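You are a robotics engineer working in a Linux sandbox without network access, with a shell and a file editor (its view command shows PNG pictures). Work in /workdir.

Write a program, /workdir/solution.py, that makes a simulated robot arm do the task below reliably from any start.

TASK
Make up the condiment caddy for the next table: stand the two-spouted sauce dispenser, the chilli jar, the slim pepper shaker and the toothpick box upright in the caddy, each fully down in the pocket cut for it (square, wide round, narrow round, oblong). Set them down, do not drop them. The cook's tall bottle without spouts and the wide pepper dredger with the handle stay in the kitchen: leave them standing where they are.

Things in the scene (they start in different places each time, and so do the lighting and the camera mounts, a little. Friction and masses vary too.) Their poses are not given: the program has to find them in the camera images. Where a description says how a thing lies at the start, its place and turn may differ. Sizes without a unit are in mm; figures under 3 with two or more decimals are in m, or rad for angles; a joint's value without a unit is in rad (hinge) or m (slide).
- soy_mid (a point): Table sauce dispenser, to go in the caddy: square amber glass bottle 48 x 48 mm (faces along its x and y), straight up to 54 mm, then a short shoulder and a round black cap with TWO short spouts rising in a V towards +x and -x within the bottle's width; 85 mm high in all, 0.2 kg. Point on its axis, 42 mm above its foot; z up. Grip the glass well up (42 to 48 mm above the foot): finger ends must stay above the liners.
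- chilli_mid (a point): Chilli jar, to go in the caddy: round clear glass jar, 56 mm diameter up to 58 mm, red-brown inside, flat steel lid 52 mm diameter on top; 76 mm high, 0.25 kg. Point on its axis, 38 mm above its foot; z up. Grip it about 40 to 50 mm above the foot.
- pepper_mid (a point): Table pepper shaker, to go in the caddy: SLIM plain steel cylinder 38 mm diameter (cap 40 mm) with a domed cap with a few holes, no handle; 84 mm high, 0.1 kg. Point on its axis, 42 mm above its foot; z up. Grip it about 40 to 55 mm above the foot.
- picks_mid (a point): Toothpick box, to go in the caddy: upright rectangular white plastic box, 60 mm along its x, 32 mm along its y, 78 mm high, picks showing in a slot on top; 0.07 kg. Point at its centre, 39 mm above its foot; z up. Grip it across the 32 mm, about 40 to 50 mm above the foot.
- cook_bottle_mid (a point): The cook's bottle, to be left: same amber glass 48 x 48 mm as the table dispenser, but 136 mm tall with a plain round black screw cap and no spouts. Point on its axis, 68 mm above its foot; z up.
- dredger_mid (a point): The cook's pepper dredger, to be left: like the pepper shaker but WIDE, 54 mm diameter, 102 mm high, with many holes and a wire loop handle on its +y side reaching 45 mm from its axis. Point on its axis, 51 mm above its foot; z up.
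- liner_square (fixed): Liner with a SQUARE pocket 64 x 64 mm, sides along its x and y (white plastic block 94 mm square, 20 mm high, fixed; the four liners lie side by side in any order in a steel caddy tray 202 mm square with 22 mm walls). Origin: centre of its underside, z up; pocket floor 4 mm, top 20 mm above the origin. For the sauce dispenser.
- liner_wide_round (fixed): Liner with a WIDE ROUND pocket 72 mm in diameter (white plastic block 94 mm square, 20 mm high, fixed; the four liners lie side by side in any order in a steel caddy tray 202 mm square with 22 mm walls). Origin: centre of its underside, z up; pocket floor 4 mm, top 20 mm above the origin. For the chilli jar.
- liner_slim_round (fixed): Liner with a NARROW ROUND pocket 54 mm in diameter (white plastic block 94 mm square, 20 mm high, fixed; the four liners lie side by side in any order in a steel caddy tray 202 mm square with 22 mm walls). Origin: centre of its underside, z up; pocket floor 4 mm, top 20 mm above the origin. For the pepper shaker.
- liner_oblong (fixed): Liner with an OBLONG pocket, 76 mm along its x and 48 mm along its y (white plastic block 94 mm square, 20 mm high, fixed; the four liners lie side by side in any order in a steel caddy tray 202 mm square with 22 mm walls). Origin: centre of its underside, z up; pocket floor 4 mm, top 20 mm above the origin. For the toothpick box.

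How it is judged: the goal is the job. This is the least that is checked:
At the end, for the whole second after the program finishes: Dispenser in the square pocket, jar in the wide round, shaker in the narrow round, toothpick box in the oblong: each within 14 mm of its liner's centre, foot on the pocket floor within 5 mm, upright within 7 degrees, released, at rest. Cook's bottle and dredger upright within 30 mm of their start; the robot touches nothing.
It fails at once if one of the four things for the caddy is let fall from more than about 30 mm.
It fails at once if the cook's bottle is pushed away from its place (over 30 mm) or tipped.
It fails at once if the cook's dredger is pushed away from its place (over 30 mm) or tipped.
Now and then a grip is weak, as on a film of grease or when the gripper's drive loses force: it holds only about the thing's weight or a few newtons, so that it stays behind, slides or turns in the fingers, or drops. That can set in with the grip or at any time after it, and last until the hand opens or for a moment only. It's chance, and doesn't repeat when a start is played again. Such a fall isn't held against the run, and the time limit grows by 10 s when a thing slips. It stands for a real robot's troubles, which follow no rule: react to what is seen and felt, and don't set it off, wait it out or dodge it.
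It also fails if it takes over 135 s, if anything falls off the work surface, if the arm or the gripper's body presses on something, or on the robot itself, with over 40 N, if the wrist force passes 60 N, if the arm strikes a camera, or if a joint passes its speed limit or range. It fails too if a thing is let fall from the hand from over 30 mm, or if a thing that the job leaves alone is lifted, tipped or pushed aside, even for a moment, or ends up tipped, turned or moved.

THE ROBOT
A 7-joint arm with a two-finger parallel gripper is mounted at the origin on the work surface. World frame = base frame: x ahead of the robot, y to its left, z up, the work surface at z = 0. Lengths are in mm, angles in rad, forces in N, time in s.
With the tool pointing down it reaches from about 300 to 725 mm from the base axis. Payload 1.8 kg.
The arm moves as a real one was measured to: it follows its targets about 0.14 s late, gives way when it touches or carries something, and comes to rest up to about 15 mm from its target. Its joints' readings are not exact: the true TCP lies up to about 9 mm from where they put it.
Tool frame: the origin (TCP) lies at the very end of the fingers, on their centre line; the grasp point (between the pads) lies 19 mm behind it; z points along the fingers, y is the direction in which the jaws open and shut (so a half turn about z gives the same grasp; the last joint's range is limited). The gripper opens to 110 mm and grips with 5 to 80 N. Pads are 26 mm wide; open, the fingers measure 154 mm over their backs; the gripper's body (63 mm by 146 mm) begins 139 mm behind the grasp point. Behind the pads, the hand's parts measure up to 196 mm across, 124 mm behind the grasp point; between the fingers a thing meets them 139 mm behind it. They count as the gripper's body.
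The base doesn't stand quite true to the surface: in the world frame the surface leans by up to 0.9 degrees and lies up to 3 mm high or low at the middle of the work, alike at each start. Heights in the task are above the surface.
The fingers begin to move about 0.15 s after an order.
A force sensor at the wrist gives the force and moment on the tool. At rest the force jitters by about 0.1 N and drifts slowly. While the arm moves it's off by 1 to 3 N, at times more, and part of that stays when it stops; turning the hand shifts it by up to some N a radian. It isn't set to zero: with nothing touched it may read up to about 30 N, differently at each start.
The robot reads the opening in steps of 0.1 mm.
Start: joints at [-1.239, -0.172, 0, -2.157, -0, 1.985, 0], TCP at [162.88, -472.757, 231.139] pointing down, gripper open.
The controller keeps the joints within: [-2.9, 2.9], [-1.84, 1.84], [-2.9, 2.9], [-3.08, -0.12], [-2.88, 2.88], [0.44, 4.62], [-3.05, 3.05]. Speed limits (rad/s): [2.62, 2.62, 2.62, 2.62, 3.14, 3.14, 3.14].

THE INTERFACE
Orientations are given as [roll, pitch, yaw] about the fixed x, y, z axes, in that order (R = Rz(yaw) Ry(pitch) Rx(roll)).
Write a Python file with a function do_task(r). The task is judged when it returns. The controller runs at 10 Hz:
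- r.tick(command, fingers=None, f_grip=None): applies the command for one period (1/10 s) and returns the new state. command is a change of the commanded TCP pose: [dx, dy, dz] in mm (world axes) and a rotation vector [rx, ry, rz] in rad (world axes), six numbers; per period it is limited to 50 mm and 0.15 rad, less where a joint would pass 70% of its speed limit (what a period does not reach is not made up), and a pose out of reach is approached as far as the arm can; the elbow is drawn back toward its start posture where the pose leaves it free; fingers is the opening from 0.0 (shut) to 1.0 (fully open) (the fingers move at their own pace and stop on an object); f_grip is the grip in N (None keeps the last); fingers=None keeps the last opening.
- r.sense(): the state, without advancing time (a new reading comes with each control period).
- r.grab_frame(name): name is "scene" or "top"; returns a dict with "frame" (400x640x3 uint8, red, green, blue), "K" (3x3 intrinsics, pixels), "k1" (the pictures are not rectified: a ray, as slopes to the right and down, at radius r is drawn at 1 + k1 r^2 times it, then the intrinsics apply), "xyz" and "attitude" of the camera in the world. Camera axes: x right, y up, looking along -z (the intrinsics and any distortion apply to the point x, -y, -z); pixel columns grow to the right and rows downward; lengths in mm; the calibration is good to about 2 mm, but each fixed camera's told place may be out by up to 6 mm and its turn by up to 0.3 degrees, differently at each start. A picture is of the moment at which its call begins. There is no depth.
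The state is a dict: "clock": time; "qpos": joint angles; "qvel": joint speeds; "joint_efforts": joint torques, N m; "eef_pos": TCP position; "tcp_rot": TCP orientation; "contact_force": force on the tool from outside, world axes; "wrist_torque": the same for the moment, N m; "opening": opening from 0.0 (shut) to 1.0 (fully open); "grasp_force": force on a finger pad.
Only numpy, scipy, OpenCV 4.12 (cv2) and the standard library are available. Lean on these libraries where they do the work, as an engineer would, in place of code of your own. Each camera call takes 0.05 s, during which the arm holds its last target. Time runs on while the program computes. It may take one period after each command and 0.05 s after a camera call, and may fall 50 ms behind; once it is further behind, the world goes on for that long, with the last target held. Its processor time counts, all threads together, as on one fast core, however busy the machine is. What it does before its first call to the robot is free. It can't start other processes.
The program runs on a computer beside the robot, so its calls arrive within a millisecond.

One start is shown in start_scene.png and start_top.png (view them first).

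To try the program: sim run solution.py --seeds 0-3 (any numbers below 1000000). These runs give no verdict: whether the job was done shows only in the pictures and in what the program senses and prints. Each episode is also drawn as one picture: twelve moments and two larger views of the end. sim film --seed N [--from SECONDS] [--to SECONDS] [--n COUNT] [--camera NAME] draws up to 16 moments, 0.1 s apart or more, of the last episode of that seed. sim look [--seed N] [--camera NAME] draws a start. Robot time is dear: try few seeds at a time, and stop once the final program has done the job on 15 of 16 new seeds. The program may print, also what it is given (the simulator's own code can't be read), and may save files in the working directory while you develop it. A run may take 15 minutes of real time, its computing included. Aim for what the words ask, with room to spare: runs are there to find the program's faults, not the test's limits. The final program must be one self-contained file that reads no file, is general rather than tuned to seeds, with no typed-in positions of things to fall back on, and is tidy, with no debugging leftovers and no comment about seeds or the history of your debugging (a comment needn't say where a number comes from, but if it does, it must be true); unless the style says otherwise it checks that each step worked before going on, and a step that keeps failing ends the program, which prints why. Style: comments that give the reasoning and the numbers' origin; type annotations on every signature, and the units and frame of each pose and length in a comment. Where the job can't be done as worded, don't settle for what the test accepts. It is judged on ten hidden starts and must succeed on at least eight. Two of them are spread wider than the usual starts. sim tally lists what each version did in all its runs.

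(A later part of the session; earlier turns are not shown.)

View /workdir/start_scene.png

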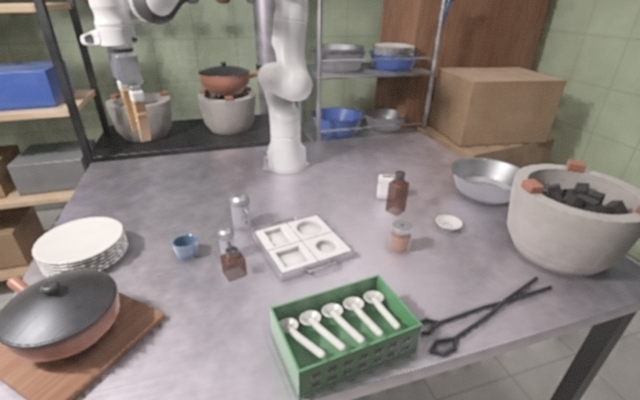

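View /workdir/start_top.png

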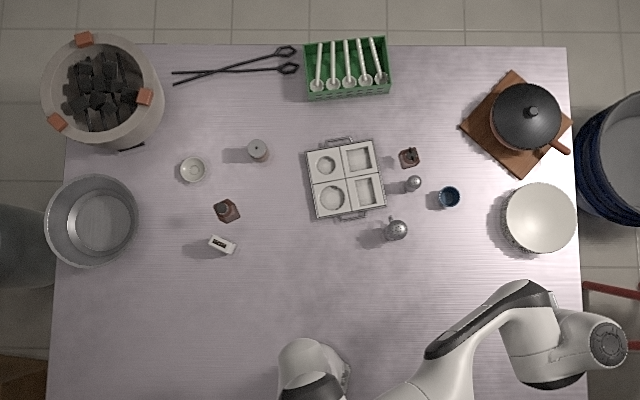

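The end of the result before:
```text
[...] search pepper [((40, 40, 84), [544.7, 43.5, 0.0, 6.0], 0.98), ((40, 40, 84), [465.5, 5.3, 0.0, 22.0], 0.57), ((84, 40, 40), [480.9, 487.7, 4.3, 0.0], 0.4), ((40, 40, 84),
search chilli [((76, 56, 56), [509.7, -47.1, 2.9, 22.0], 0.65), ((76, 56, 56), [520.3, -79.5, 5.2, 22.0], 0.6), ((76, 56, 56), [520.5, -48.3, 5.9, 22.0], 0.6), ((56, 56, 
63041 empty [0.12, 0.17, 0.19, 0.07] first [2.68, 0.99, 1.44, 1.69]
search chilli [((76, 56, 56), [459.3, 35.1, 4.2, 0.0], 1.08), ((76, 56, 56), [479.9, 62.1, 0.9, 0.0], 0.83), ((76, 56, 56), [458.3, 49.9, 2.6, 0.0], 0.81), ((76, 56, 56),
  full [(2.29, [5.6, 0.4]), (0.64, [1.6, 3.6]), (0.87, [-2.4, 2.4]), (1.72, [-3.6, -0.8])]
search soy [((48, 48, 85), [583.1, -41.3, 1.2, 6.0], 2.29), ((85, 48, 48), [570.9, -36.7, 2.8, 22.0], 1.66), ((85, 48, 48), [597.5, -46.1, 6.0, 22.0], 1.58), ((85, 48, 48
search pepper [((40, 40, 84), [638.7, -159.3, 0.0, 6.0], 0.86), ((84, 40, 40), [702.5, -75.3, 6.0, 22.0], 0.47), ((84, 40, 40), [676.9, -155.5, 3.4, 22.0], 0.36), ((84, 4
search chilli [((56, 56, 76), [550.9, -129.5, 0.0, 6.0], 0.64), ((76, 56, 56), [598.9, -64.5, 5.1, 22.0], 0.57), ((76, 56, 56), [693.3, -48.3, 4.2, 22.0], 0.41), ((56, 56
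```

```bash
cd /workdir; grep -E '^(101|126|25) ' o.txt; python3 -c "
from tv import *
R=pickle.load(open('data/res.pkl','rb'))
cv2.imwrite('t.png',np.vstack([R[i][1] for i in (101,126,25,124)])[...,::-1])"
```

View /workdir/t.png

```text
25 1.9 4.3s cad 1.11 lm 7 1.9 [-0.4  3.5  6.3] soy 2.41/1.26 cook 2.39/1.80 pick 1.59/1.14 chil 1.02/0.57 pepp 0.65/0.18![570. 276.][438. 273.] dred 0.81/0.18![440. 278.][562. 265.] cup 2.13/1.50 dish 1.08/0.63 
101 2.0 4.8s cad 1.18 lm 7 2.0 [-0.5  0.5 -0.2] soy 2.55/1.59 cook 2.51/1.45 pick 1.73/1.28 chil 0.50/0.03![421. 393.][546. 377.] pepp 1.09/0.64 dred 1.29/0.53 cup 2.05/1.49 dish 0.92/0.45 
126 2.6 6.0s cad 1.15 lm 7 1.1 [-0.5  1.5  1.5] soy 2.39/1.77 cook 2.52/1.87 pick 1.34/0.76 chil 0.90/0.07![ 498. -190.][507. 275.] pepp 1.05/0.60 dred 1.04/0.38 cup 1.65/1.16 dish 0.94/0.49
```

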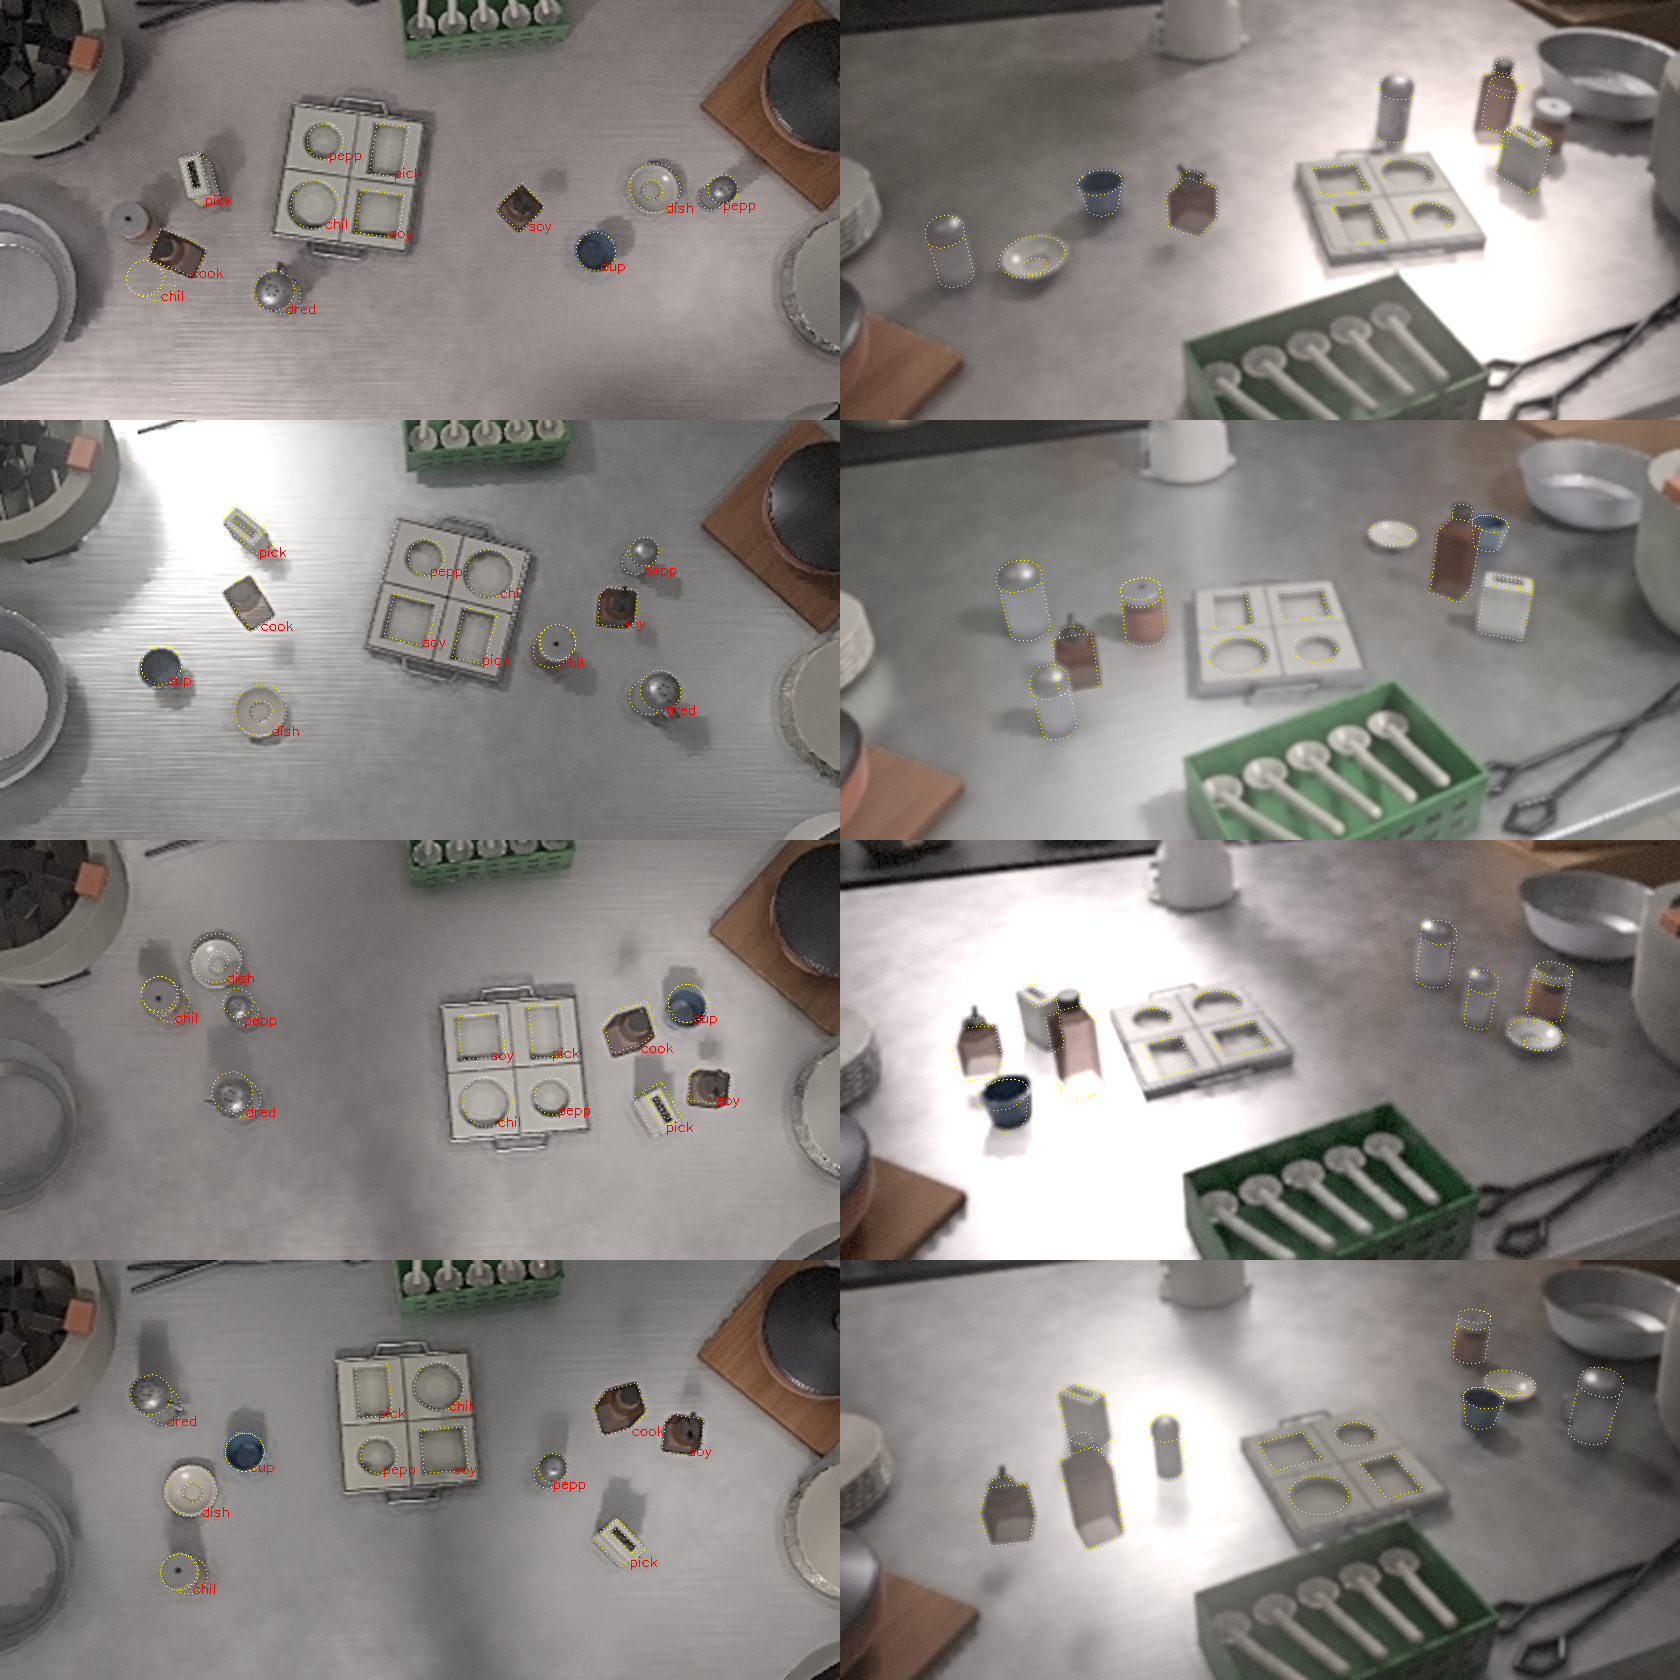

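```bash
cd /workdir; python3 - <<'E'
from tv import *
from v import *
R=pickle.load(open('data/res.pkl','rb'));D=allsets();A=[]
for i in range(0,100):
    c,P,T,cal=R[i][2];p=T['chilli'];g=square_grid(16,.5);W=cal.on_table(p[:2]+g,76);v=sample(cv2.GaussianBlur(D[i]['top']['frame'].mean(2),(0,0),.6),cal.cameras['top'].project(W))
    A.append([*g[v.argmin()],*((p[:2]-cal.cameras['top'].xyz[:2])/1420)])
A=np.array(A);h=(A[:,:2]*A[:,2:]).sum()/(A[:,2:]**2).sum();r=A[:,:2]-h*A[:,2:];print(h,r.mean(0),r.std(0),np.percentile(np.hypot(*r.T),[10,50,90]))
s=open('p2.py').read()
s=s.replace('''                scores = template.scores(soft, shifts)
                found.append((scores.max(), *(centre + offsets[scores.argmax()]), yaw, 0.0))
''','''                scores = template.scores(soft, shifts)
                tops = scores == ndimage.maximum_filter(scores.reshape(side, side), 7).ravel()
                found += [(scores[i], *(centre + offsets[i]), yaw, 0.0) for i in np.flatnonzero(tops)]
''').replace("        turns = max(1, int(shape.period","        side = round(TILE / step)\n        turns = max(1, int(shape.period")
s=s.replace('''            if len(peaks) < count and within_reach(pose, 0) and all(apart(pose, p) > 20 for p in peaks):
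                peaks.append(pose)
''','''            if within_reach(pose, 0) and all(apart(pose, p) > 20 for p in peaks) and allowed(pose):
                peaks.append(pose)
                if len(peaks) == count:
                    break
''').replace('''count: int, step: float) -> list[Array]:
        """The `count` best separate poses of `shape` in the top one of `cues`, on a grid of `step` mm."""''','''count: int, step: float,
              allowed: Callable[[Array], bool] | None = None) -> list[Array]:
        """The `count` best separate, allowed poses of `shape` in the top one of `cues`, on a grid of `step` mm."""''').replace("and allowed(pose):","and (not allowed or allowed(pose)):")
a=s.index('        """All the things that stand round');b=s.index("    def has_slid")
s=s[:a]+'''        """All the things that stand round the caddy.

        The bold ones go first, so that the faint ones are not looked for in their places.
        """
        things: dict[str, Find] = {}

        def allowed(name: str, pose: Array) -> bool:
            return (distance_to(CADDY, caddy, pose[None])[0] > 10
                    and all(apart(pose, other.pose) > 50 for other in things.values())
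                    and (name not in POCKETS or within_reach(pose, -45)))  # the hand must get at these

        for names, count in ((("soy", "cook_bottle", "picks", "cup"), 5), (("chilli", "pepper", "dredger", "dish"), 20)):
            things.update(assign({
                name: [self.rate(SHAPES[name], peak, self.cues)
                       for peak in self.peaks(SHAPES[name], self.cues, count, 4.0, functools.partial(allowed, name))]
                for name in names}))
        return things

'''+s[b:]
open('p2.py','w').write(s)
s=open('p3.py').read()
a=s.index("        finds = []\n");b=s.index("        print('search'")
s=s[:a]+'''        def free(pose: Array) -> bool:
            return all(distance_to(other.shape, other.pose, pose[None])[0] > 12 for other in self.layout.things.values())

        # Which end of a lying item is the top shows only on a close look, so both are tried.
        finds = [self.match(name, shape, peak + [0, 0, flip, 0])
                 for shape in (SHAPES[name], *toppled(SHAPES[name]))
                 for peak in self.eyes.peaks(shape, self.eyes.news, 4, 5.0, free)
                 for flip in ((0, np.pi) if shape.lying else (0,))]
        best = max([expected] + [find for find in finds if free(find.pose)], key=lambda find: find.score)
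'''+s[b:]
open('p3.py','w').write(s)
s=open('tv.py').read().replace("    tot=sum(","    O={n:[f for f in O[n]] for n in O};F0=F;F=old(O)\n    tot=sum(");open('tv.py','w').write(s)
E
```

```text
-7.301951933153494 [-1.97766737  1.06604717] [2.83695654 2.18232722] [1.22981539 3.3887468  6.96378263]
```

```bash
cd /workdir; python3 - <<'E'
s=open('p2.py').read()
s=s.replace('''NOTHING_THERE = 0.45  # about what bare table and shadows score in both pictures together
''','''# The things by how boldly they show: names, candidates tried for each, and the least score that counts.
# Bare table and shadows score up to about 0.45; the bold things score 1.2 or more.
GROUPS = ((("soy", "cook_bottle", "picks", "cup"), 5, 0.9), (("chilli", "pepper", "dredger", "dish"), 20, 0.45))
''')
s=s.replace('''for names, count in ((("soy", "cook_bottle", "picks", "cup"), 5), (("chilli", "pepper", "dredger", "dish"), 20)):''',"for names, count, least in GROUPS:").replace("for name in names}))","for name in names}, least))")
s=s.replace("def assign(options: dict[str, list[Find]])","def assign(options: dict[str, list[Find]], least: float)").replace("find.score - NOTHING_THERE","find.score - least").replace("no two in one place, that scores most.","no two in one place, that scores most above `least`.")
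open('p2.py','w').write(s)
s=open('tv.py').read()
a=s.index("    O={};old");b=s.index("    V.assign=hook")
s=s[:a]+"    O=[];old=V.assign\n    def hook(o,l):O.append((o,l));return old(o,l)\n"+s[b:]
a=s.index("    O={n:[f");b=s.index("    ims=[]")
s=s[:a]+'''    for oo,l in O:
      tot=sum(f.score-l for f in old(oo,l).values())
      for n in oo:
        if n not in T: txt+=n+' NONE ';continue
        o=dict(oo);o[n]=[f for f in oo[n] if V.apart(f.pose,T[n])>46];A=old(o,l);m=tot-sum(f.score-l for f in A.values());alt=A.get(n)
        txt+=f"{n[:4]} {F[n].score:.2f}/{m:.2f}"+(f"!{T[n][:2].round()}{alt.pose[:2].round() if alt else None} " if m<.2 else " ")
'''+s[b:]
open('tv.py','w').write(s)
E
cp data/res.pkl data/res_old.pkl; cat p1.py p2.py p3.py > v.py; export OMP_NUM_THREADS=1 OPENBLAS_NUM_THREADS=1;python3 tv.py 'range(132)' > o.txt; head -1 o.txt; grep -E '!|NONE' o.txt | grep -oE '^[0-9]+|[a-z]+ [0-9./]+![^a-z]*|[a-z_]+ NONE' | xargs; python3 -c "
import pickle,numpy as np,v
a=pickle.load(open('data/res_old.pkl','rb'));b=pickle.load(open('data/res.pkl','rb'))
for i in a:
  for n,p in b[i][2][2].items():
    if n in a[i][2][2] and v.apart(p,a[i][2][2][n])>4:print(i,n,p.round(),a[i][2][2][n].round())
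"; python3 rev2.py | sed 's/np.float64//g' | grep -A1 empty | cut -c1-170
```

```text
0 2.6 5.7s cad 1.25 lm 7 0.6 [-0.9  0.9  4.5] soy 2.60/1.70 cook 2.69/1.79 pick 1.68/0.78 cup 2.23/1.33 chil 1.06/0.35 pepp 1.33/0.88 dred 1.14/0.55 dish 1.13/0.68 
23 dred 0.81/0.19![ 378. -256.][801. -80.] 24 chil 0.90/0.12![371. 369.][446. 405.] 25 pepp 0.65/0.18![570. 276.][438. 273.] dred 0.81/0.18![440. 278.][562. 265.] 45 dred 0.54/0.00![802. 2.][ 796. -135.] 57 pepp 0.69/0.16![608. 362.][ 460. -410.] dred 1.14/0.16![ 471. -415.][603. 347.] 124 dred 0.84/0.09![633. 382.][788. 3.] 126 chil 0.90/0.07![ 498. -190.][507. 275.]
101 chilli [508. 419.   0.   0.] [421. 393.   0.   0.]
46464 empty [0.19, 0.16, 0.22, 0.16] first [2.61, 1.07, 1.32, 1.68]
search picks [((78, 60, 32), [432.5, -266.3, 5.7, 0.0], 1.09), ((78, 60, 32), [427.1, -271.7, 5.6, 0.0], 0.84), ((78, 60, 32), [430.5, -269.1, 8.8, 0.0], 0.83), ((78, 60,
--
44277 empty [0.18, 0.2, 0.24, 0.15] first [2.46, 1.2, 0.93, 2.02]
search pepper [((84, 40, 40), [520.1, 91.5, 0.4, 0.0], 0.67), ((84, 40, 40), [515.3, 87.9, 3.5, 0.0], 0.61), ((84, 40, 40), [503.5, 72.9, 3.4, 0.0], 0.6), ((40, 40, 84), 
--
73026 empty [0.18, 0.15, 0.26, 0.12] first [2.63, 1.01, 1.4, 1.35]
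search soy [((85, 48, 48), [542.9, 160.3, 4.1, 0.0], 2.37), ((48, 48, 85), [553.3, 176.1, 1.0, 0.0], 1.82), ((85, 48, 48), [567.7, 166.5, 5.7, 0.0], 1.67), ((85, 48, 48),
--
63041 empty [0.12, 0.17, 0.19, 0.07] first [2.68, 0.99, 1.44, 1.69]
search chilli [((76, 56, 56), [459.3, 35.1, 4.2, 0.0], 1.08), ((76, 56, 56), [479.9, 62.1, 0.9, 0.0], 0.83), ((76, 56, 56), [458.3, 49.9, 2.6, 0.0], 0.81), ((76, 56, 56),
```

```bash
cd /workdir; python3 - <<'E'
s=open('p2.py').read()
a=s.index("        for names, count, least in GROUPS:");b=s.index("        return things\n")
s=s[:a]+'''        def options(name: str, count: int) -> list[Find]:
            peaks = self.peaks(SHAPES[name], self.cues, count, 4.0, functools.partial(allowed, name))
            finds = [self.rate(SHAPES[name], peak, self.cues) for peak in peaks]
            return [find for find in finds if allowed(name, find.pose)]

        for names, count, least in GROUPS:
            things.update(assign({name: options(name, count) for name in names}, least))
'''+s[b:]
s=s.replace("apart(pose, other.pose) > 50","apart(pose, other.pose) > 52")
open('p2.py','w').write(s)
import re
s=open('p1.py').read()+open('p2.py').read()+open('p3.py').read()
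s=''.join(l for l in s.splitlines(True) if not re.match(r"\s*(print\('|print\(name|c = self.calibration$)",l))
s=s.replace("_, spot, spin = max","_, spot, spin = max")
open('solution.py','w').write(s)
E
awk 'length>120{print FILENAME": "FNR": "length}' solution.py; wc -l solution.py; sed -n '/^# -* calibration/,$p' solution.py | sed -n '75,330p'
```

```bash
cd /workdir; sed -n '/^# -* planning/,$p' solution.py
```

```text
solution.py: 500: 122
solution.py: 969: 125
solution.py: 1008: 121
solution.py: 1248: 126
1256 solution.py

# ------------------------------------------------------------------------------------ vision

# Things are looked for in front of the arm, a little beyond its range of 300 to 725 mm (mm, world).
REACH = (270.0, 820.0)  # from the base axis
AHEAD, ASIDE = 250.0, 570.0  # least x, and largest size of y
TILE = 80.0  # side of a patch of table over which one template serves, mm
VIEW_WEIGHTS = {"top": 1.0, "scene": 0.7}  # the scene view is softer, and things hide each other in it
# The things by how boldly they show: names, candidates tried for each, and the least score that counts.
# Bare table and shadows score up to about 0.45; the bold things score 1.2 or more.
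GROUPS = ((("soy", "cook_bottle", "picks", "cup"), 5, 0.9), (("chilli", "pepper", "dredger", "dish"), 20, 0.45))


class Eyes:
    """Finds things on the table in the latest pair of pictures."""

    def __init__(self, robot: Any) -> None:
        self.robot = robot
        frames = {name: robot.grab_frame(name) for name in ("top", "scene")}
        self.calibration = Calibration({
            name: Camera(f["K"], f["k1"], f["xyz"], Rotation.from_euler("xyz", f["attitude"]).as_matrix())
            for name, f in frames.items()})
        self.cues: dict[str, Array] = {}
        self.first_cues: dict[str, Array] = {}  # from before anything was moved
        self.news: dict[str, Array] = {}  # the cues, less most of the first ones
        self.coloured = np.empty(0)

    def photograph(self, name: str, count: int) -> Array:
        """Mean of `count` frames, which takes out most of the noise."""
        return np.mean([self.robot.grab_frame(name)["frame"] for _ in range(count)], 0, dtype=np.float32)

    def look(self) -> None:
        """Take new pictures with both cameras."""
        pictures = {name: self.photograph(name, 4) for name in ("top", "scene")}
        self.cues = {name: features(picture) for name, picture in pictures.items()}
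        self.first_cues = self.first_cues or self.cues
        self.news = {name: self.cues[name] - 0.7 * self.first_cues[name] for name in pictures}
        log = np.log(pictures["top"] + 12.0)
        hue = log - np.median(log, (0, 1))  # the grey table fills most of the picture
        self.coloured = (np.ptp(hue, axis=2) > 0.25).astype(np.float32)

    def template(self, name: str, shape: Shape, pose: Array, spacing: float = 1.0) -> Template:
        """Template of `shape` at `pose` for the camera `name`, with points `spacing` pixels apart."""
        return make_template(self.calibration.cameras[name], shape, turn(pose[2]),
                             self.calibration.on_table(pose[:2], pose[3]), spacing)

    def shifts(self, name: str, shape: Shape, xy: Array, offsets: Array) -> Array:
        """Pixel shifts for the camera `name` when `shape` is moved from `xy` by `offsets` (N x 2, mm)."""
        points = self.calibration.on_table(xy + np.vstack([[0, 0], offsets]), 0.6 * shape.size[2])
        pixels = self.calibration.cameras[name].project(points)
        return pixels[1:] - pixels[0]

    def refine(self, shape: Shape, pose: Array, cues: dict[str, Array]) -> tuple[Array, float]:
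        """Best pose within about 10 mm of `pose` in the feature pictures `cues`, and its score in the top one.

        Until the fingers have been sighted, the cameras agree too little for the scene view to help.
        """
        views = VIEW_WEIGHTS if self.calibration.sightings else {"top": 1.0}
        for step in (2.0, 1.2, 0.4):
            offsets = square_grid(3 * step, step)
            # A step of turn moves the corners about as far as a step of place.
            turns = 1.5 * step / shape.radius * (np.arange(-2, 3) if shape.period else np.zeros(1))
            table = np.zeros((len(turns), len(offsets)))
            for (name, weight), (i, angle) in itertools.product(views.items(), enumerate(turns)):
                template = self.template(name, shape, pose + [0, 0, angle, 0]).edges_only()
                table[i] += weight * template.scores(cues[name], self.shifts(name, shape, pose[:2], offsets))
            i, j = np.unravel_index(table.argmax(), table.shape)
            pose = pose + [*offsets[j], turns[i], 0]
        return pose, self.template("top", shape, pose).score(cues["top"])

    def peaks(self, shape: Shape, cues: dict[str, Array], count: int, step: float,
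              allowed: Callable[[Array], bool] | None = None) -> list[Array]:
        """The `count` best separate, allowed poses of `shape` in the top one of `cues`, on a grid of `step` mm."""
        soft = blur(cues["top"])
        offsets = square_grid((TILE - step) / 2, step)
        side = round(TILE / step)
        turns = max(1, int(shape.period * shape.radius / (2.2 * step)))
        found = []
        for centre in square_grid(10 * TILE, TILE):
            if not within_reach(centre, TILE / 2):
                continue
            shifts = self.shifts("top", shape, centre, offsets)
            for yaw in np.arange(turns) * shape.period / turns:
                template = self.template("top", shape, np.r_[centre, yaw, 0], 1 + shape.radius / 25)
                scores = template.scores(soft, shifts)
                tops = scores == ndimage.maximum_filter(scores.reshape(side, side), 7).ravel()
                found += [(scores[i], *(centre + offsets[i]), yaw, 0.0) for i in np.flatnonzero(tops)]
        peaks: list[Array] = []
        for pose in np.array(sorted(found, reverse=True))[:, 1:]:
            if within_reach(pose, 0) and all(apart(pose, p) > 20 for p in peaks) and (not allowed or allowed(pose)):
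                peaks.append(pose)
                if len(peaks) == count:
                    break
        return peaks

    def add_landmark(self, shape: Shape, pose: Array, height: float, slack: float) -> None:
        """Tie the cameras together at the point `height` (mm) up a thing found in the top picture."""
        shift, score = best_shift(self.template("scene", shape, pose).edges_only(), self.cues["scene"], slack)
        if score > 0.3:  # less means that it is hidden or lost in glare
            cameras, point = self.calibration.cameras, self.calibration.on_table(pose[:2], height)
            self.calibration.landmarks.append(
                (height, cameras["top"].project(point), cameras["scene"].project(point) + shift))

    def add_sighting(self, name: str, state: dict[str, Any], picture: Array) -> bool:
        """Find the tips of the shut fingers in a picture by the camera `name`; False if they do not show."""
        camera, tcp, cues = self.calibration.cameras[name], state["eef_pos"], features(picture)
        pixel = camera.project(tcp)
        hull = outline(camera.project(Rotation.from_euler("xyz", state["tcp_rot"]).apply(FINGER_TIPS) + tcp))
        # Only the last 35 mm count: further up, the outline is that of other parts of the hand.
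        span = 35 * camera.K[0, 0] / np.linalg.norm(camera.xyz - tcp)
        edge, weights = trace(hull, 0.7)
        near = np.hypot(*(edge - pixel).T) < span
        # The fingers are orange: warm just inside the outline and not just outside.
        spots = pixel + square_grid(0.7 * span, 1.0)
        depth = depth_inside(hull, spots)
        inside, outside = spots[np.abs(depth - 1.5) < 1], spots[np.abs(depth + 2) < 1]
        tips = Template.of([(edge[near], weights[near] / near.sum()), tint(inside, WARM, 0.6), tint(outside, WARM, -0.6)])
        # What was there before the hand came must not attract the search.
        rough, _ = best_shift(tips, cues - 0.6 * self.cues[name], 9.0)
        fine, score = best_shift(Template(tips.pixels + rough, tips.weights).edges_only(), cues, 0.5)
        if score > 0.4:
            self.calibration.sightings.append((name, tcp, jacobian(state["qpos"], tcp), pixel + rough + fine))
        return score > 0.4

    def find_caddy(self) -> Array:
        """Pose of the caddy."""
        pose, score = max((self.refine(CADDY, peak, self.cues) for peak in self.peaks(CADDY, self.cues, 6, 5.0)),
                          key=lambda found: found[1])
        if score < 0.85:  # it scores about 1.2, and up to 0.8 when matched one liner out of step
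            raise Failure("the caddy is not to be seen")
        return pose

    def find_pockets(self, caddy: Array) -> dict[str, Array]:
        """For each item, its pose when it stands in its pocket."""
        spots = caddy[:2] + (QUARTERS @ turn(caddy[2]).T)[:, :2]
        fits = {}
        for (name, rim), (i, spot) in itertools.product(POCKETS.items(), enumerate(spots)):
            trials = [np.r_[spot, caddy[2] + yaw, 0] for yaw in (0, np.pi / 2)]
            scores = [best_shift(self.template("top", Shape(rims=[rim]), trial), self.cues["top"], 0.0)[1]
                      for trial in trials]
            fits[name, i] = max(scores), trials[np.argmax(scores)] + [0, 0, 0, POCKET_FLOOR]
        order = max(itertools.permutations(range(4)),
                    key=lambda order: sum(fits[key][0] for key in zip(POCKETS, order)))
        return {name: fits[name, i][1] for name, i in zip(POCKETS, order)}

    def rate(self, shape: Shape, pose: Array, cues: dict[str, Array]) -> Find:
        """Refine `pose` and score it in both feature pictures."""
        pose, score = self.refine(shape, pose, cues)
        # Colour all round it means that the match is on a basket or a board, not on the table.
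        around = self.calibration.on_table(pose[:2], shape.size[2] / 2) + ring(2 * shape.radius + 36, 0)
        clutter = sample(self.coloured, self.calibration.cameras["top"].project(around)).mean()
        side_score = best_shift(self.template("scene", shape, pose), cues["scene"], 1.5)[1]
        return Find(shape, pose, score + VIEW_WEIGHTS["scene"] * side_score - 1.5 * max(clutter - 0.2, 0))

    def find_things(self, caddy: Array) -> dict[str, Find]:
        """All the things that stand round the caddy.

        The bold ones go first, so that the faint ones are not looked for in their places.
        """
        things: dict[str, Find] = {}

        def allowed(name: str, pose: Array) -> bool:
            return (distance_to(CADDY, caddy, pose[None])[0] > 10
                    and all(apart(pose, other.pose) > 52 for other in things.values())
                    and (name not in POCKETS or within_reach(pose, -45)))  # the hand must get at these

        def options(name: str, count: int) -> list[Find]:
            peaks = self.peaks(SHAPES[name], self.cues, count, 4.0, functools.partial(allowed, name))
            finds = [self.rate(SHAPES[name], peak, self.cues) for peak in peaks]
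            return [find for find in finds if allowed(name, find.pose)]

        for names, count, least in GROUPS:
            things.update(assign({name: options(name, count) for name in names}, least))
        return things

    def has_slid(self, shape: Shape, foot: Array, yaw: float, fingers: Array) -> bool:
        """Whether the scene camera sees a held thing hang well below `foot` (mm, world).

        `yaw` (rad) is the thing's, and `fingers` holds world points (mm) for each of the two fingers.
        """
        camera = self.calibration.cameras["scene"]
        cues = features(self.photograph("scene", 1)) - 0.6 * self.cues["scene"]
        hulls = [outline(camera.project(points)) for points in fingers]
        scores = []
        for drop in range(0, 57, 7):
            whole = make_template(camera, shape, turn(yaw), foot - [0, 0, drop], 1.0).edges_only()
            shows = np.max([depth_inside(hull, whole.pixels) for hull in hulls], 0) < -1
            if shows.sum() < 8:
                return False
            part = Template(whole.pixels[shows], whole.weights[shows] * len(shows) / shows.sum())
            scores.append(best_shift(part, cues, 1.0)[1])
        return max(scores[2:]) > max(0.3, max(scores[:2]) + 0.1)

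    def clutter_map(self, known: list[Find]) -> Array:
        """For each pixel of the top picture, the distance (pixels) to the edge of a large unknown thing."""
        soft = blur(self.cues["top"])
        edges = cv2.resize(np.hypot(soft[..., EDGE_COS], soft[..., EDGE_SIN]), None,
                           fx=1 / ZOOM, fy=1 / ZOOM, interpolation=cv2.INTER_AREA)
        mask = (edges > 0.36).astype(np.uint8)
        for find in known:
            hull = np.round(outline(self.template("top", find.shape, find.pose).pixels)).astype(np.int32)
            cv2.fillConvexPoly(mask, hull, 0)
            cv2.polylines(mask, [hull], True, 0, thickness=int(6 + find.shape.radius / 7))  # and its shadow
        # Pots, bowls and boards are large both ways; an item's shadow or a streak in the steel is not.
        _, labels, boxes, _ = cv2.connectedComponentsWithStats(mask)
        sides = np.sort(boxes[:, [cv2.CC_STAT_WIDTH, cv2.CC_STAT_HEIGHT]])
        large = (sides[:, 0] > 20) & (sides[:, 1] > 42)
        return cv2.distanceTransform(1 - mask * large[labels], cv2.DIST_L2, 3)


def assign(options: dict[str, list[Find]], least: float) -> dict[str, Find]:
    """The choice of at most one find for each name, no two in one place, that scores most above `least`.

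    A shape also fits the wrong things a little (the jar fits the dredger), so the choice is made
    for all together: finds are grouped by place, and names are matched to places.
    """
    places: list[Array] = []
    best: dict[tuple[int, int], Find] = {}
    finds = [(row, find) for row, found in enumerate(options.values()) for find in found]
    for row, find in sorted(finds, key=lambda entry: -entry[1].score):
        column = next((i for i, place in enumerate(places) if apart(place, find.pose) < 46), len(places))
        if column == len(places):
            places.append(find.pose)
        best.setdefault((row, column), find)
    gain = np.zeros((len(options), len(places)))
    for key, find in best.items():
        gain[key] = max(find.score - least, 0)
    names = list(options)
    return {names[row]: best[row, column]
            for row, column in zip(*optimize.linear_sum_assignment(gain, maximize=True)) if gain[row, column] > 0}


def blur(cues: Array) -> Array:
    """A feature picture softened so that a search on a coarse grid does not step over a match."""
    return cv2.GaussianBlur(cues, (0, 0), 0.6 * ZOOM)


def best_shift(template: Template, cues: Array, slack: float) -> tuple[Array, float]:
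    """Shift (pixels) within about `slack` at which `template` matches best, and the score there."""
    shifts = square_grid(slack, 0.5)
    shifts = shifts[template.scores(cues, shifts).argmax()] + square_grid(0.4, 0.1)
    scores = template.scores(cues, shifts)
    return shifts[scores.argmax()], float(scores.max())


def sample(picture: Array, pixels: Array) -> Array:
    """Values of a one-channel picture at `pixels` (N x 2)."""
    return ndimage.map_coordinates(picture, pixels.T[::-1], order=1, mode="nearest")


def apart(a: Array, b: Array) -> float:
    """Level distance (mm) between two poses or points."""
    return float(np.hypot(a[0] - b[0], a[1] - b[1]))


def within_reach(point: Array, slack: float) -> bool:
```

```text
# ------------------------------------------------------------------------------------ planning

GRASP_HEIGHT = 45.0  # of the grasp point above an item's foot, within the advice for all four, mm
PAD_BACK = 19.0  # from the TCP back to the grasp point, mm
TIP_HEIGHT = GRASP_HEIGHT - PAD_BACK  # of the TCP above the foot, mm
WIDE_GAP = 13.0  # between an item and each open finger where there is room, mm


def clearance(points: Array, others: list[Find]) -> float:
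    """Least distance (mm) between points (x, y, height above the table) and the things `others`."""
    def distances(other: Find) -> Array:
        above = points[:, 2] - other.pose[3]
        level = distance_to(other.shape, other.pose, points) + 10 * (above > other.shape.shoulder)
        return np.maximum(level, above - other.shape.size[2])

    return float(min((distances(other).min() for other in others), default=np.inf))


def half_turns_off(angle: float) -> float:
    """`angle` (rad) less whole half turns, which leave a grasp the same."""
    return (angle + np.pi / 2) % np.pi - np.pi / 2


def bearing(point: Array) -> float:
    """Direction (rad) of a world point from the base axis."""
    return float(np.arctan2(point[1], point[0]))


def wrist_angles(now: Rotation, yaws: list[float], places: list[Array]) -> tuple[float, ...]:
    """Tool yaws (rad, world) for a pick and a place, give or take half turns, that need least turning.

    With the tool down, the last joint stands at about the place's bearing less the yaw; it is kept
    well inside its range. Turning with an item in the hand counts double.
    """
    present = bearing(now.apply([1.0, 0, 0]))
    choices = [[y for y in yaw + np.pi * np.arange(-4, 5) if abs(bearing(place) - y) < 2.3]
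               for yaw, place in zip(yaws, places)]
    return min(itertools.product(*choices), key=lambda pair: abs(pair[0] - present) + 2 * abs(pair[1] - pair[0]))


@dataclass
class Grasp:
    """A way to have the hand round a standing item."""
    yaw: float  # of the tool's x axis, rad, world
    width: float  # of the item between the pads, mm
    gap: float  # between the item and each open finger, mm
    risk: float  # near 0 with plenty of room round the fingers, 1 with none


class Layout:
    """Where everything is, and the choices that follow from it."""

    def __init__(self, calibration: Calibration, caddy: Array, pockets: dict[str, Array],
                 things: dict[str, Find], clutter: Array) -> None:
        self.calibration, self.caddy, self.pockets = calibration, caddy, pockets
        self.things, self.clutter = things, clutter
        # In the pictures, the oblong pocket always points at the two sides that have the handles.
        self.tray = [Find(CADDY, caddy), Find(HANDLES, np.r_[caddy[:2], pockets["picks"][2], 0])]

    def on_caddy(self, pose: Array) -> bool:
        """Whether a pose lies over the caddy."""
        return distance_to(CADDY, self.caddy, pose[None])[0] < 0

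    def resting_height(self, name: str, shape: Shape, pose: Array) -> float:
        """Height above the table (mm) of whatever the item `name` would rest on at `pose`."""
        for owner, pocket in self.pockets.items():
            fits = owner == name or shape.radius < np.abs(POCKETS[owner][:, :2]).max(0).min()
            if fits and not shape.lying and apart(pose, pocket) < 14:
                return POCKET_FLOOR
        return LINER_TOP if self.on_caddy(pose) else 0.0

    def is_home(self, name: str) -> bool:
        """Whether the item `name` stands in its pocket."""
        find = self.things[name]
        return not find.shape.lying and apart(find.pose, self.pockets[name]) < 12

    def others(self, name: str, moved: frozenset[str] = frozenset()) -> list[Find]:
        """Every thing but `name`, once those in `moved` have gone to their pockets."""
        return [Find(SHAPES[other], self.pockets[other]) if other in moved else find
                for other, find in self.things.items() if other != name]

    def unknown_room(self, points: Array) -> float:
        """Least distance (mm) from points (x, y, height) to the edges of clutter that has no model."""
        pixels = self.calibration.cameras["top"].project(points)
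        return 2.8 * float(sample(self.clutter, pixels).min())  # a pixel covers about 2.8 mm

    def grasps(self, name: str, pose: Array, others: list[Find]) -> list[Grasp]:
        """The ways to have the hand round the item `name` standing at `pose`."""
        shape, foot = SHAPES[name], np.r_[pose[:2], pose[3]]
        blocked = clearance(ring(min(shape.size[:2]) - 8, 5) + foot, others) < 0
        grasps = []
        for i, yaw in enumerate(pose[2] + np.linspace(0, np.pi, 2 if shape.period else 12, endpoint=False)):
            width = shape.size[(i + 1) % 2]
            points = pointing_down(yaw).apply(hand_points(width)) + foot + [0, 0, TIP_HEIGHT]
            room = clearance(points, others + ([] if self.on_caddy(pose) else self.tray))
            unknown = self.unknown_room(points[points[:, 2] < 120])  # may be only a shadow, so it counts less
            # The room is shared between the inside and the outside of the fingers.
            gap = float(np.clip(min(room, max(unknown, 16)) / 2, 5, WIDE_GAP))
            grasps.append(Grasp(yaw, width, gap, np.exp(-room / 6) + 0.2 * np.exp(-unknown / 6) + 100 * blocked))
        return grasps

    def next_move(self) -> tuple[str, Grasp, Grasp]:
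        """The item to move now, with its two grasps, from the order that has least risk in all."""
        @functools.cache
        def best(moved: frozenset[str], name: str) -> tuple[float, Grasp, Grasp]:
            others, narrow = self.others(name, moved), min(SHAPES[name].size[:2])
            pairs = itertools.product(self.grasps(name, self.things[name].pose, others),
                                      self.grasps(name, self.pockets[name], others))
            # Turning costs a little. The box is gripped the long way only if there is hardly room otherwise.
            return min(((take.risk + put.risk + 0.001 * abs(half_turns_off(take.yaw - put.yaw))
                         + 0.15 * (take.width > narrow), take, put)
                        for take, put in pairs if take.width == put.width), key=lambda choice: choice[0])

        orders = itertools.permutations(name for name in POCKETS if not self.is_home(name))
        name = min(orders, key=lambda order: sum(best(frozenset(order[:i]), n)[0] for i, n in enumerate(order)))[0]
        return name, *best(frozenset(), name)[1:]

    def carry_height(self, name: str, width: float, yaws: tuple[float, ...]) -> float:
        """Lowest height (mm) of the item's foot at which it and the hand pass everything by 20 mm."""
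        shape, start, end = SHAPES[name], self.things[name].pose, self.pockets[name]
        load = np.vstack([hand_points(width)] + [ring(2 * shape.radius, TIP_HEIGHT - z)[::2] for z in (0, 40)])
        swept = np.vstack([pointing_down(yaws[0] + share * (yaws[1] - yaws[0])).apply(load)
                           + [*(start + share * (end - start))[:2], TIP_HEIGHT]
                           for share in np.linspace(0, 1, int(apart(start, end) / 12) + 6)])
        # At least high enough for the fingers to come off an item that stays behind, and so to notice.
        height = start[3] + max(shape.size[2] - TIP_HEIGHT + 4, 56)
        while height < SAFE_HEIGHT and clearance(swept + [0, 0, height], self.others(name)) < 20:
            height += 5
        return height

    def room_at(self, name: str, xy: Array, hand: Array) -> float:
        """Free room (mm) for the item `name` standing on the table at `xy` with the hand's points about it."""
        points = np.vstack([hand, ring(2 * SHAPES[name].radius, 0)[::2]]) + [*xy, 0]
        low = points[points[:, 2] < 120]
        return min(clearance(points, self.others(name) + self.tray), self.unknown_room(low) + 10)


# ----------------------------------------------------------------------------------- the job

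MAX_SETBACKS = 5
EMPTY = 12.0  # an opening (mm) too small for any part by which an item can hang
PICK_LEAN = 0.45  # rad from upright at which a lying item is gripped; it is stood up at the complement


class Job:
    """The task itself: survey, move the items, look again, and mend what went wrong."""

    def __init__(self, robot: Any) -> None:
        self.eyes = Eyes(robot)
        self.calibration = self.eyes.calibration
        self.arm = Arm(robot, self.calibration)
        self.layout = self.survey()
        self.at_first = dict(self.layout.things)
        self.in_hand: str | None = None
        self.held = 0.0  # opening when the present grip was made, mm

    # Looking.

    def survey(self) -> Layout:
        """Find everything and calibrate, in turns, since each needs the other."""
        eyes, calibration = self.eyes, self.calibration
        eyes.look()
        caddy = eyes.find_caddy()
        eyes.add_landmark(CADDY, caddy, LINER_TOP, 9.0)
        calibration.solve()
        things = eyes.find_things(caddy)
        for name in (*POCKETS, "cook_bottle"):
            if name not in things:
                raise Failure(f"cannot find {name}")
            eyes.add_landmark(SHAPES[name], things[name].pose, 0.6 * SHAPES[name].size[2], 2.5)
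        things["caddy"] = Find(CADDY, caddy)
        # The poses change with the calibration; the places in the top picture do not.
        pixels = [calibration.cameras["top"].project(calibration.on_table(find.pose[:2], find.shape.size[2] / 2))
                  for find in things.values()]
        self.show_fingers()
        calibration.solve()
        for find, pixel in zip(things.values(), pixels):
            find.pose[:2] = calibration.from_top(pixel, find.shape.size[2] / 2)[:2]
            find.pose = eyes.refine(find.shape, find.pose, eyes.cues)[0]
        clutter = eyes.clutter_map(list(things.values()))
        caddy = things.pop("caddy").pose
        return Layout(calibration, caddy, eyes.find_pockets(caddy), things, clutter)

    def show_fingers(self) -> None:
        """Show the shut fingers to both cameras at places spread over the working range."""
        arm, seen = self.arm, {"top": 0, "scene": 0}
        arm.jaws = 0.0
        # Leaning sideways brings the tips out from under the arm for the top camera.
        for swing, lean in ((-0.45, 0.8), (0.0, 0.8), (0.35, -0.8)):
            arm.move(turn(swing) @ [540.0, 0, SAFE_HEIGHT + 15], Rotation.from_euler("xz", [lean, swing]) * pointing_down(0))
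            arm.hold(2)
            arm.come_to_rest()
            shots = [(name, arm.robot.sense(), self.eyes.photograph(name, 2)) for name in seen]
            for name, state, picture in shots:
                seen[name] += self.eyes.add_sighting(name, state, picture)
        if not all(seen.values()):
            raise Failure("the cameras cannot see the fingers")

    def review(self, doubtful: str | None) -> None:
        """Swing the arm out of the view and check every item; the `doubtful` one is searched for in any case."""
        arm = self.arm
        if arm.goal[2] < SAFE_HEIGHT - 10:
            arm.move(np.r_[arm.goal[:2], SAFE_HEIGHT], speed=250, gain=DESCENT_GAIN)
        swing = np.copysign(1.3, arm.goal[1])
        arm.move(turn(swing) @ [430.0, 0, 260.0], pointing_down(swing - np.clip(arm.state["qpos"][6], -1.5, 1.5)))
        arm.hold(1)
        self.eyes.look()
        things = self.layout.things
        checked = {name: self.match(name, SHAPES[name], things[name].pose) for name in POCKETS}
        # In a pocket, the angular items keep over 80 % of their first score, the faint round ones over 50 %.
        lost = [name for name, find in checked.items() if name == doubtful or apart(find.pose, things[name].pose) > 10
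                or find.score < (0.7 if find.shape.period else 0.4) * self.at_first[name].score]
        for name in POCKETS:
            things.pop(name)
        things.update({name: find for name, find in checked.items() if name not in lost})
        for name in lost:
            things[name] = self.search(name, checked[name])

    def match(self, name: str, shape: Shape, pose: Array) -> Find:
        """Match the item `name`, standing or lying, near `pose` in the latest pictures."""
        pose = np.r_[pose[:3], self.layout.resting_height(name, shape, pose)]
        # Away from its first place, only what is new in the pictures can be the item.
        at_first_place = apart(pose, self.at_first[name].pose) < 25
        return self.eyes.rate(shape, pose, self.eyes.cues if at_first_place else self.eyes.news)

    def search(self, name: str, expected: Find) -> Find:
        """Look everywhere for an item that may have been dropped; `expected` is the match where it should be."""
        def free(pose: Array) -> bool:
            return all(distance_to(other.shape, other.pose, pose[None])[0] > 12 for other in self.layout.things.values())

        # Which end of a lying item is the top shows only on a close look, so both are tried.
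        finds = [self.match(name, shape, peak + [0, 0, flip, 0])
                 for shape in (SHAPES[name], *toppled(SHAPES[name]))
                 for peak in self.eyes.peaks(shape, self.eyes.news, 4, 5.0, free)
                 for flip in ((0, np.pi) if shape.lying else (0,))]
        best = max([expected] + [find for find in finds if free(find.pose)], key=lambda find: find.score)
        if best.score < 0.35:  # a place where nothing has changed scores up to about 0.3
            raise Failure(f"{name} is nowhere to be seen")
        return best

    # Gripping.

    def check_not_gone(self) -> None:
        """Raise if the fingers have shut on nothing."""
        if self.arm.opening < EMPTY:
            raise Setback(f"{self.in_hand} is gone from the fingers")

    def check_hold(self) -> None:
        """Raise if the opening shows that the item has slid to a narrower part or is gone."""
        if abs(self.arm.opening - self.held) > 3:
            raise Setback(f"{self.in_hand} slipped in the fingers")

    def check_grip(self) -> None:
        """Like `check_hold`, and also raise if the fingers have lost their force."""
        self.check_hold()
        if self.arm.state["grasp_force"] < GRIP / 2:
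            raise Setback(f"the grip on {self.in_hand} went weak")

    def close_in(self, name: str, tcp: Array, width: float) -> None:
        """Go down to `tcp` (mm, world) round the item `name`, which is `width` mm wide, and grip it."""
        arm = self.arm
        free = arm.state["contact_force"]

        def unhindered() -> None:
            if np.linalg.norm(arm.state["contact_force"] - free) > 9:
                raise Setback(f"the fingers met something on the way down to {name}")

        arm.move(tcp, speed=80, watch=unhindered, gain=DESCENT_GAIN)
        arm.settle(2, 2.5, unhindered)
        arm.set_jaws(width - 6)
        arm.jaws, self.in_hand = 0.0, name
        arm.hold(3)
        self.held = arm.opening
        if not -8 < self.held - width < 4:  # the pads give by 2 to 3 mm
            raise Setback(f"the fingers closed to {self.held:.0f} mm on {name}")

    def release(self, opening: float) -> None:
        """Open the fingers to `opening` (mm) and check that they have let go."""
        self.arm.set_jaws(opening)
        self.in_hand = None
        for _ in range(10):
            self.arm.hold(1)
            if self.arm.opening > opening - 3:
                return
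        raise Failure("the fingers do not open")

    def set_down(self, name: str, foot: Array, tips: float, opening: float) -> None:
        """Lower an item that may have slid onto `foot` (mm, world) and open to `opening` (mm).

        `tips` is how high (mm) the TCP was above the item's foot when it was gripped.
        """
        clear = foot + [0, 0, SHAPES[name].size[2] + 10]  # it cannot hang down by more than its height
        if self.arm.goal[2] > clear[2]:
            self.arm.move(clear, speed=120, gain=DESCENT_GAIN)
        self.arm.lower_until_touch(foot[2] + tips - 4)
        self.release(opening)

    def lift(self, name: str, grasp: Grasp, height: float) -> float:
        """Grip the item below and raise its foot to `height` (mm); returns the TCP's height above the foot.

        While the item is still over its place, a poor grip is mended by putting it down and gripping anew.
        """
        arm, pose = self.arm, self.layout.things[name].pose
        foot = self.calibration.on_table(pose[:2], pose[3])
        ask_camera = True
        for _ in range(3):
            self.close_in(name, foot + [0, 0, TIP_HEIGHT], grasp.width)
            tips = arm.tcp[2] - foot[2]
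            try:
                self.check_grip()
                arm.move(foot + [0, 0, height - pose[3] + tips], speed=200, watch=self.check_grip)
                arm.come_to_rest()
                points = hand_points(self.held)
                fingers = np.array([arm.orientation.apply(points[side * points[:, 1] > 0]) for side in (1, -1)])
                if ask_camera and self.eyes.has_slid(SHAPES[name], arm.tcp - [0, 0, tips], pose[2], fingers + arm.tcp):
                    ask_camera = False  # if the background misled it, it would do so again
                    raise Setback(f"{name} seems to have slid down in the fingers")
                return tips
            except Setback as setback:
                arm.come_to_rest()
                if arm.opening < EMPTY:
                    raise
                print(f"Gripping again: {setback}")
                self.set_down(name, foot, tips, grasp.width + 2 * grasp.gap)
        raise Setback(f"no firm grip on {name}")

    # Moving things.

    def transfer(self, name: str, take: Grasp, put: Grasp) -> None:
        """Move a standing item into its pocket."""
        arm, layout, point = self.arm, self.layout, self.calibration.on_table
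        start, end = layout.things[name].pose, layout.pockets[name]
        yaws = wrist_angles(arm.goal_turn, [take.yaw, put.yaw], [start, end])
        height = layout.carry_height(name, take.width, yaws)

        arm.jaws = take.width + 2 * take.gap
        arm.move(point(start[:2], SAFE_HEIGHT), pointing_down(yaws[0]))
        arm.settle(15, 15)
        arm.move(point(start[:2], start[3] + SHAPES[name].size[2] + 16), gain=DESCENT_GAIN)
        arm.settle(take.gap / 2, 10)
        tips = self.lift(name, take, height)

        arm.move(point(end[:2], height + tips), pointing_down(yaws[1]), 280, self.check_hold)
        arm.settle(10, 15, self.check_hold)
        # From here on, it is best put down where it is going, however it is held.
        arm.move(point(end[:2], LINER_TOP + 16 + tips), speed=150, watch=self.check_not_gone, gain=DESCENT_GAIN)
        arm.settle(2.5, 6, self.check_not_gone)
        layout.things[name] = Find(SHAPES[name], end)
        seated = self.seat(point(end[:2], POCKET_FLOOR + tips))
        self.release(put.width + 2 * put.gap)
        arm.move(np.r_[arm.goal[:2], SAFE_HEIGHT], speed=250, gain=DESCENT_GAIN)
        if not seated:
            raise Setback(f"{name} was not felt to reach the floor of its pocket")

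    def seat(self, seated: Array) -> bool:
        """Lower the held item into its pocket; True if it got down to the TCP position `seated` (mm, world).

        A stop about 16 mm short is either the pocket's rim or an item that has slid down in the
        fingers. Trying a little to each side finds the pocket in the first case; in the second,
        the item is already on the floor when the tries come back to the middle.
        """
        arm = self.arm
        for i, offset in enumerate(((0, 0), (6, 0), (0, 6), (-6, 0), (0, -6), (0, 0))):
            if i:
                arm.move(arm.goal + [0, 0, 7])
                arm.move(np.r_[seated[:2] + offset, arm.goal[2]], gain=DESCENT_GAIN)
                arm.settle(3, 4)
            arm.lower_until_touch(seated[2] - 7, self.check_not_gone)
            short = arm.tcp[2] - seated[2]
            if not 10 < short < 22:
                break
        return short <= 10 and abs(arm.opening - self.held) < 3

    def put_down_nearby(self) -> None:
        """After a setback, stand whatever is still in the hand on the nearest free piece of table."""
        arm, layout, name = self.arm, self.layout, self.in_hand
        arm.come_to_rest()
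        if name is None or arm.opening < EMPTY:
            self.in_hand = None
            return
        here, origin = arm.tcp, layout.things[name].pose
        width = max(self.held, arm.opening)
        hand = arm.orientation.apply(hand_points(width + 16)) + [0, 0, TIP_HEIGHT]
        spots = sorted(here[:2] + square_grid(150, 25), key=lambda xy: apart(xy, here))
        spot = next((xy for xy in spots if apart(xy, origin) < 10
                     or (within_reach(xy, -100) and layout.room_at(name, xy, hand) > 12)), origin[:2])
        base = layout.resting_height(name, SHAPES[name], spot)
        if apart(spot, here) > 5:  # it may hang lower than it should, so go higher to move it
            arm.move(np.r_[here[:2], here[2] + 45], speed=120)
            arm.move(np.r_[spot, arm.goal[2]], speed=150)
            arm.settle(8, 15)
        self.set_down(name, self.calibration.on_table(spot, base), TIP_HEIGHT - 8, width + 16)
        layout.things[name] = Find(SHAPES[name], np.r_[spot, origin[2], base])

    def stand_up(self, name: str) -> None:
        """Pick up a lying item with the hand leaning towards its top, turn it upright and stand it on the table."""
        arm, layout, point = self.arm, self.layout, self.calibration.on_table
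        find = layout.things[name]
        (length, width, thick), axes = find.shape.size, turn(find.pose[2])
        middle = point(find.pose[:2], find.pose[3] + thick / 2)
        foot = middle - length / 2 * axes[:, 0]
        level = pointing_down(bearing(middle) + half_turns_off(find.pose[2] - bearing(middle)))
        leaning = Rotation.from_rotvec(PICK_LEAN * axes[:, 1]) * level
        # The fingers reach as far past the item's axis as leaves their lower corners 6 mm above the table.
        past = min(PAD_BACK, (thick / 2 - 6 - PAD_WIDTH / 2 * np.sin(PICK_LEAN)) / np.cos(PICK_LEAN))
        tcp = foot + GRASP_HEIGHT * axes[:, 0] + leaning.apply([0, 0, past])
        room = clearance(leaning.apply(hand_points(width)) + tcp, layout.others(name))
        if room < 3:
            raise Failure(f"{name} lies too close to other things to be picked up")

        arm.jaws = width + 2 * np.clip(room / 2, 4, WIDE_GAP)
        arm.move(np.r_[tcp[:2], SAFE_HEIGHT], level)
        arm.move(arm.goal, leaning)
        arm.settle(15, 15)
        arm.move(tcp + [0, 0, thick + 10], gain=DESCENT_GAIN)
        arm.settle(4, 10)
        self.close_in(name, tcp, width)
        self.check_grip()
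        foot_in_hand = leaning.inv().apply(foot - arm.tcp)  # mm, tool frame
        arm.move(np.r_[tcp[:2], SAFE_HEIGHT + 30], speed=200, watch=self.check_hold)

        # It is stood up with the hand leaning sideways, which keeps the wrist off its limits and its
        # singularity, wherever the item, the hand and the wrist behind it have most room.
        upright = Rotation.from_rotvec(-np.pi / 2 * axes[:, 1]) * leaning
        wrist = np.vstack([ring(200, -back)[::2] for back in range(160, 420, 50)]) * [0.6, 1, 1]  # tool frame
        hand = np.vstack([hand_points(width + 2 * WIDE_GAP), wrist]) - foot_in_hand
        options = []
        for reach, swing, side in itertools.product((380, 430, 490, 560), np.linspace(-0.6, 0.6, 7), (-1, 1)):
            spin = Rotation.from_euler("z", swing + side * np.pi / 2 - find.pose[2])
            spot = turn(swing)[:2, 0] * reach
            merit = min(layout.room_at(name, spot, (spin * upright).apply(hand)), 45) - apart(spot, tcp) / 40
            options.append((merit, spot, spin))
        _, spot, spin = max(options, key=lambda option: option[0])
        tcp = point(spot) - (spin * upright).apply(foot_in_hand)
        # By way of the hand pointing down along the bearing, so that the last joint turns the short way.
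        arm.move(np.r_[(arm.goal[:2] + tcp[:2]) / 2, arm.goal[2]], pointing_down((bearing(tcp) + bearing(foot)) / 2),
                 watch=self.check_hold)
        arm.move(np.r_[tcp[:2], arm.goal[2]], spin * upright, watch=self.check_hold)
        arm.settle(15, 15)
        arm.move(tcp + [0, 0, 22], speed=200, gain=DESCENT_GAIN)
        arm.settle(4, 6)
        arm.lower_until_touch(tcp[2] - 12)
        self.release(width + 2 * WIDE_GAP)
        layout.things[name] = Find(SHAPES[name], np.r_[spot, bearing(spin.apply(axes[:, 0])) + np.pi / 2 * (
            width > thick), 0])
        arm.move(np.r_[arm.goal[:2], SAFE_HEIGHT + 30], speed=250, gain=DESCENT_GAIN)
        arm.move(arm.goal, pointing_down(bearing(spot)))

    def run(self) -> None:
        """Work until a fresh look finds all four items in their pockets."""
        layout = self.layout
        for _ in range(MAX_SETBACKS + 1):
            name = next((name for name in POCKETS if layout.things[name].shape.lying), None)
            try:
                if name:
                    self.stand_up(name)
                else:
                    while not all(map(layout.is_home, POCKETS)):
                        name, take, put = layout.next_move()
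                        self.transfer(name, take, put)
                name = None
            except Setback as setback:
                print(f"Looking again: {setback}")
                self.put_down_nearby()
            self.review(name)
            if all(map(layout.is_home, POCKETS)):
                print("All four items stand in their pockets.")
                return
        raise Failure("still not in place after repeated tries: " + ", ".join(itertools.filterfalse(layout.is_home, POCKETS)))


def do_task(r: Any) -> None:
    """Make up the caddy with the robot `r`."""
    try:
        Job(r).run()
    except (Failure, Setback) as reason:
        print(f"Giving up: {reason}")
```

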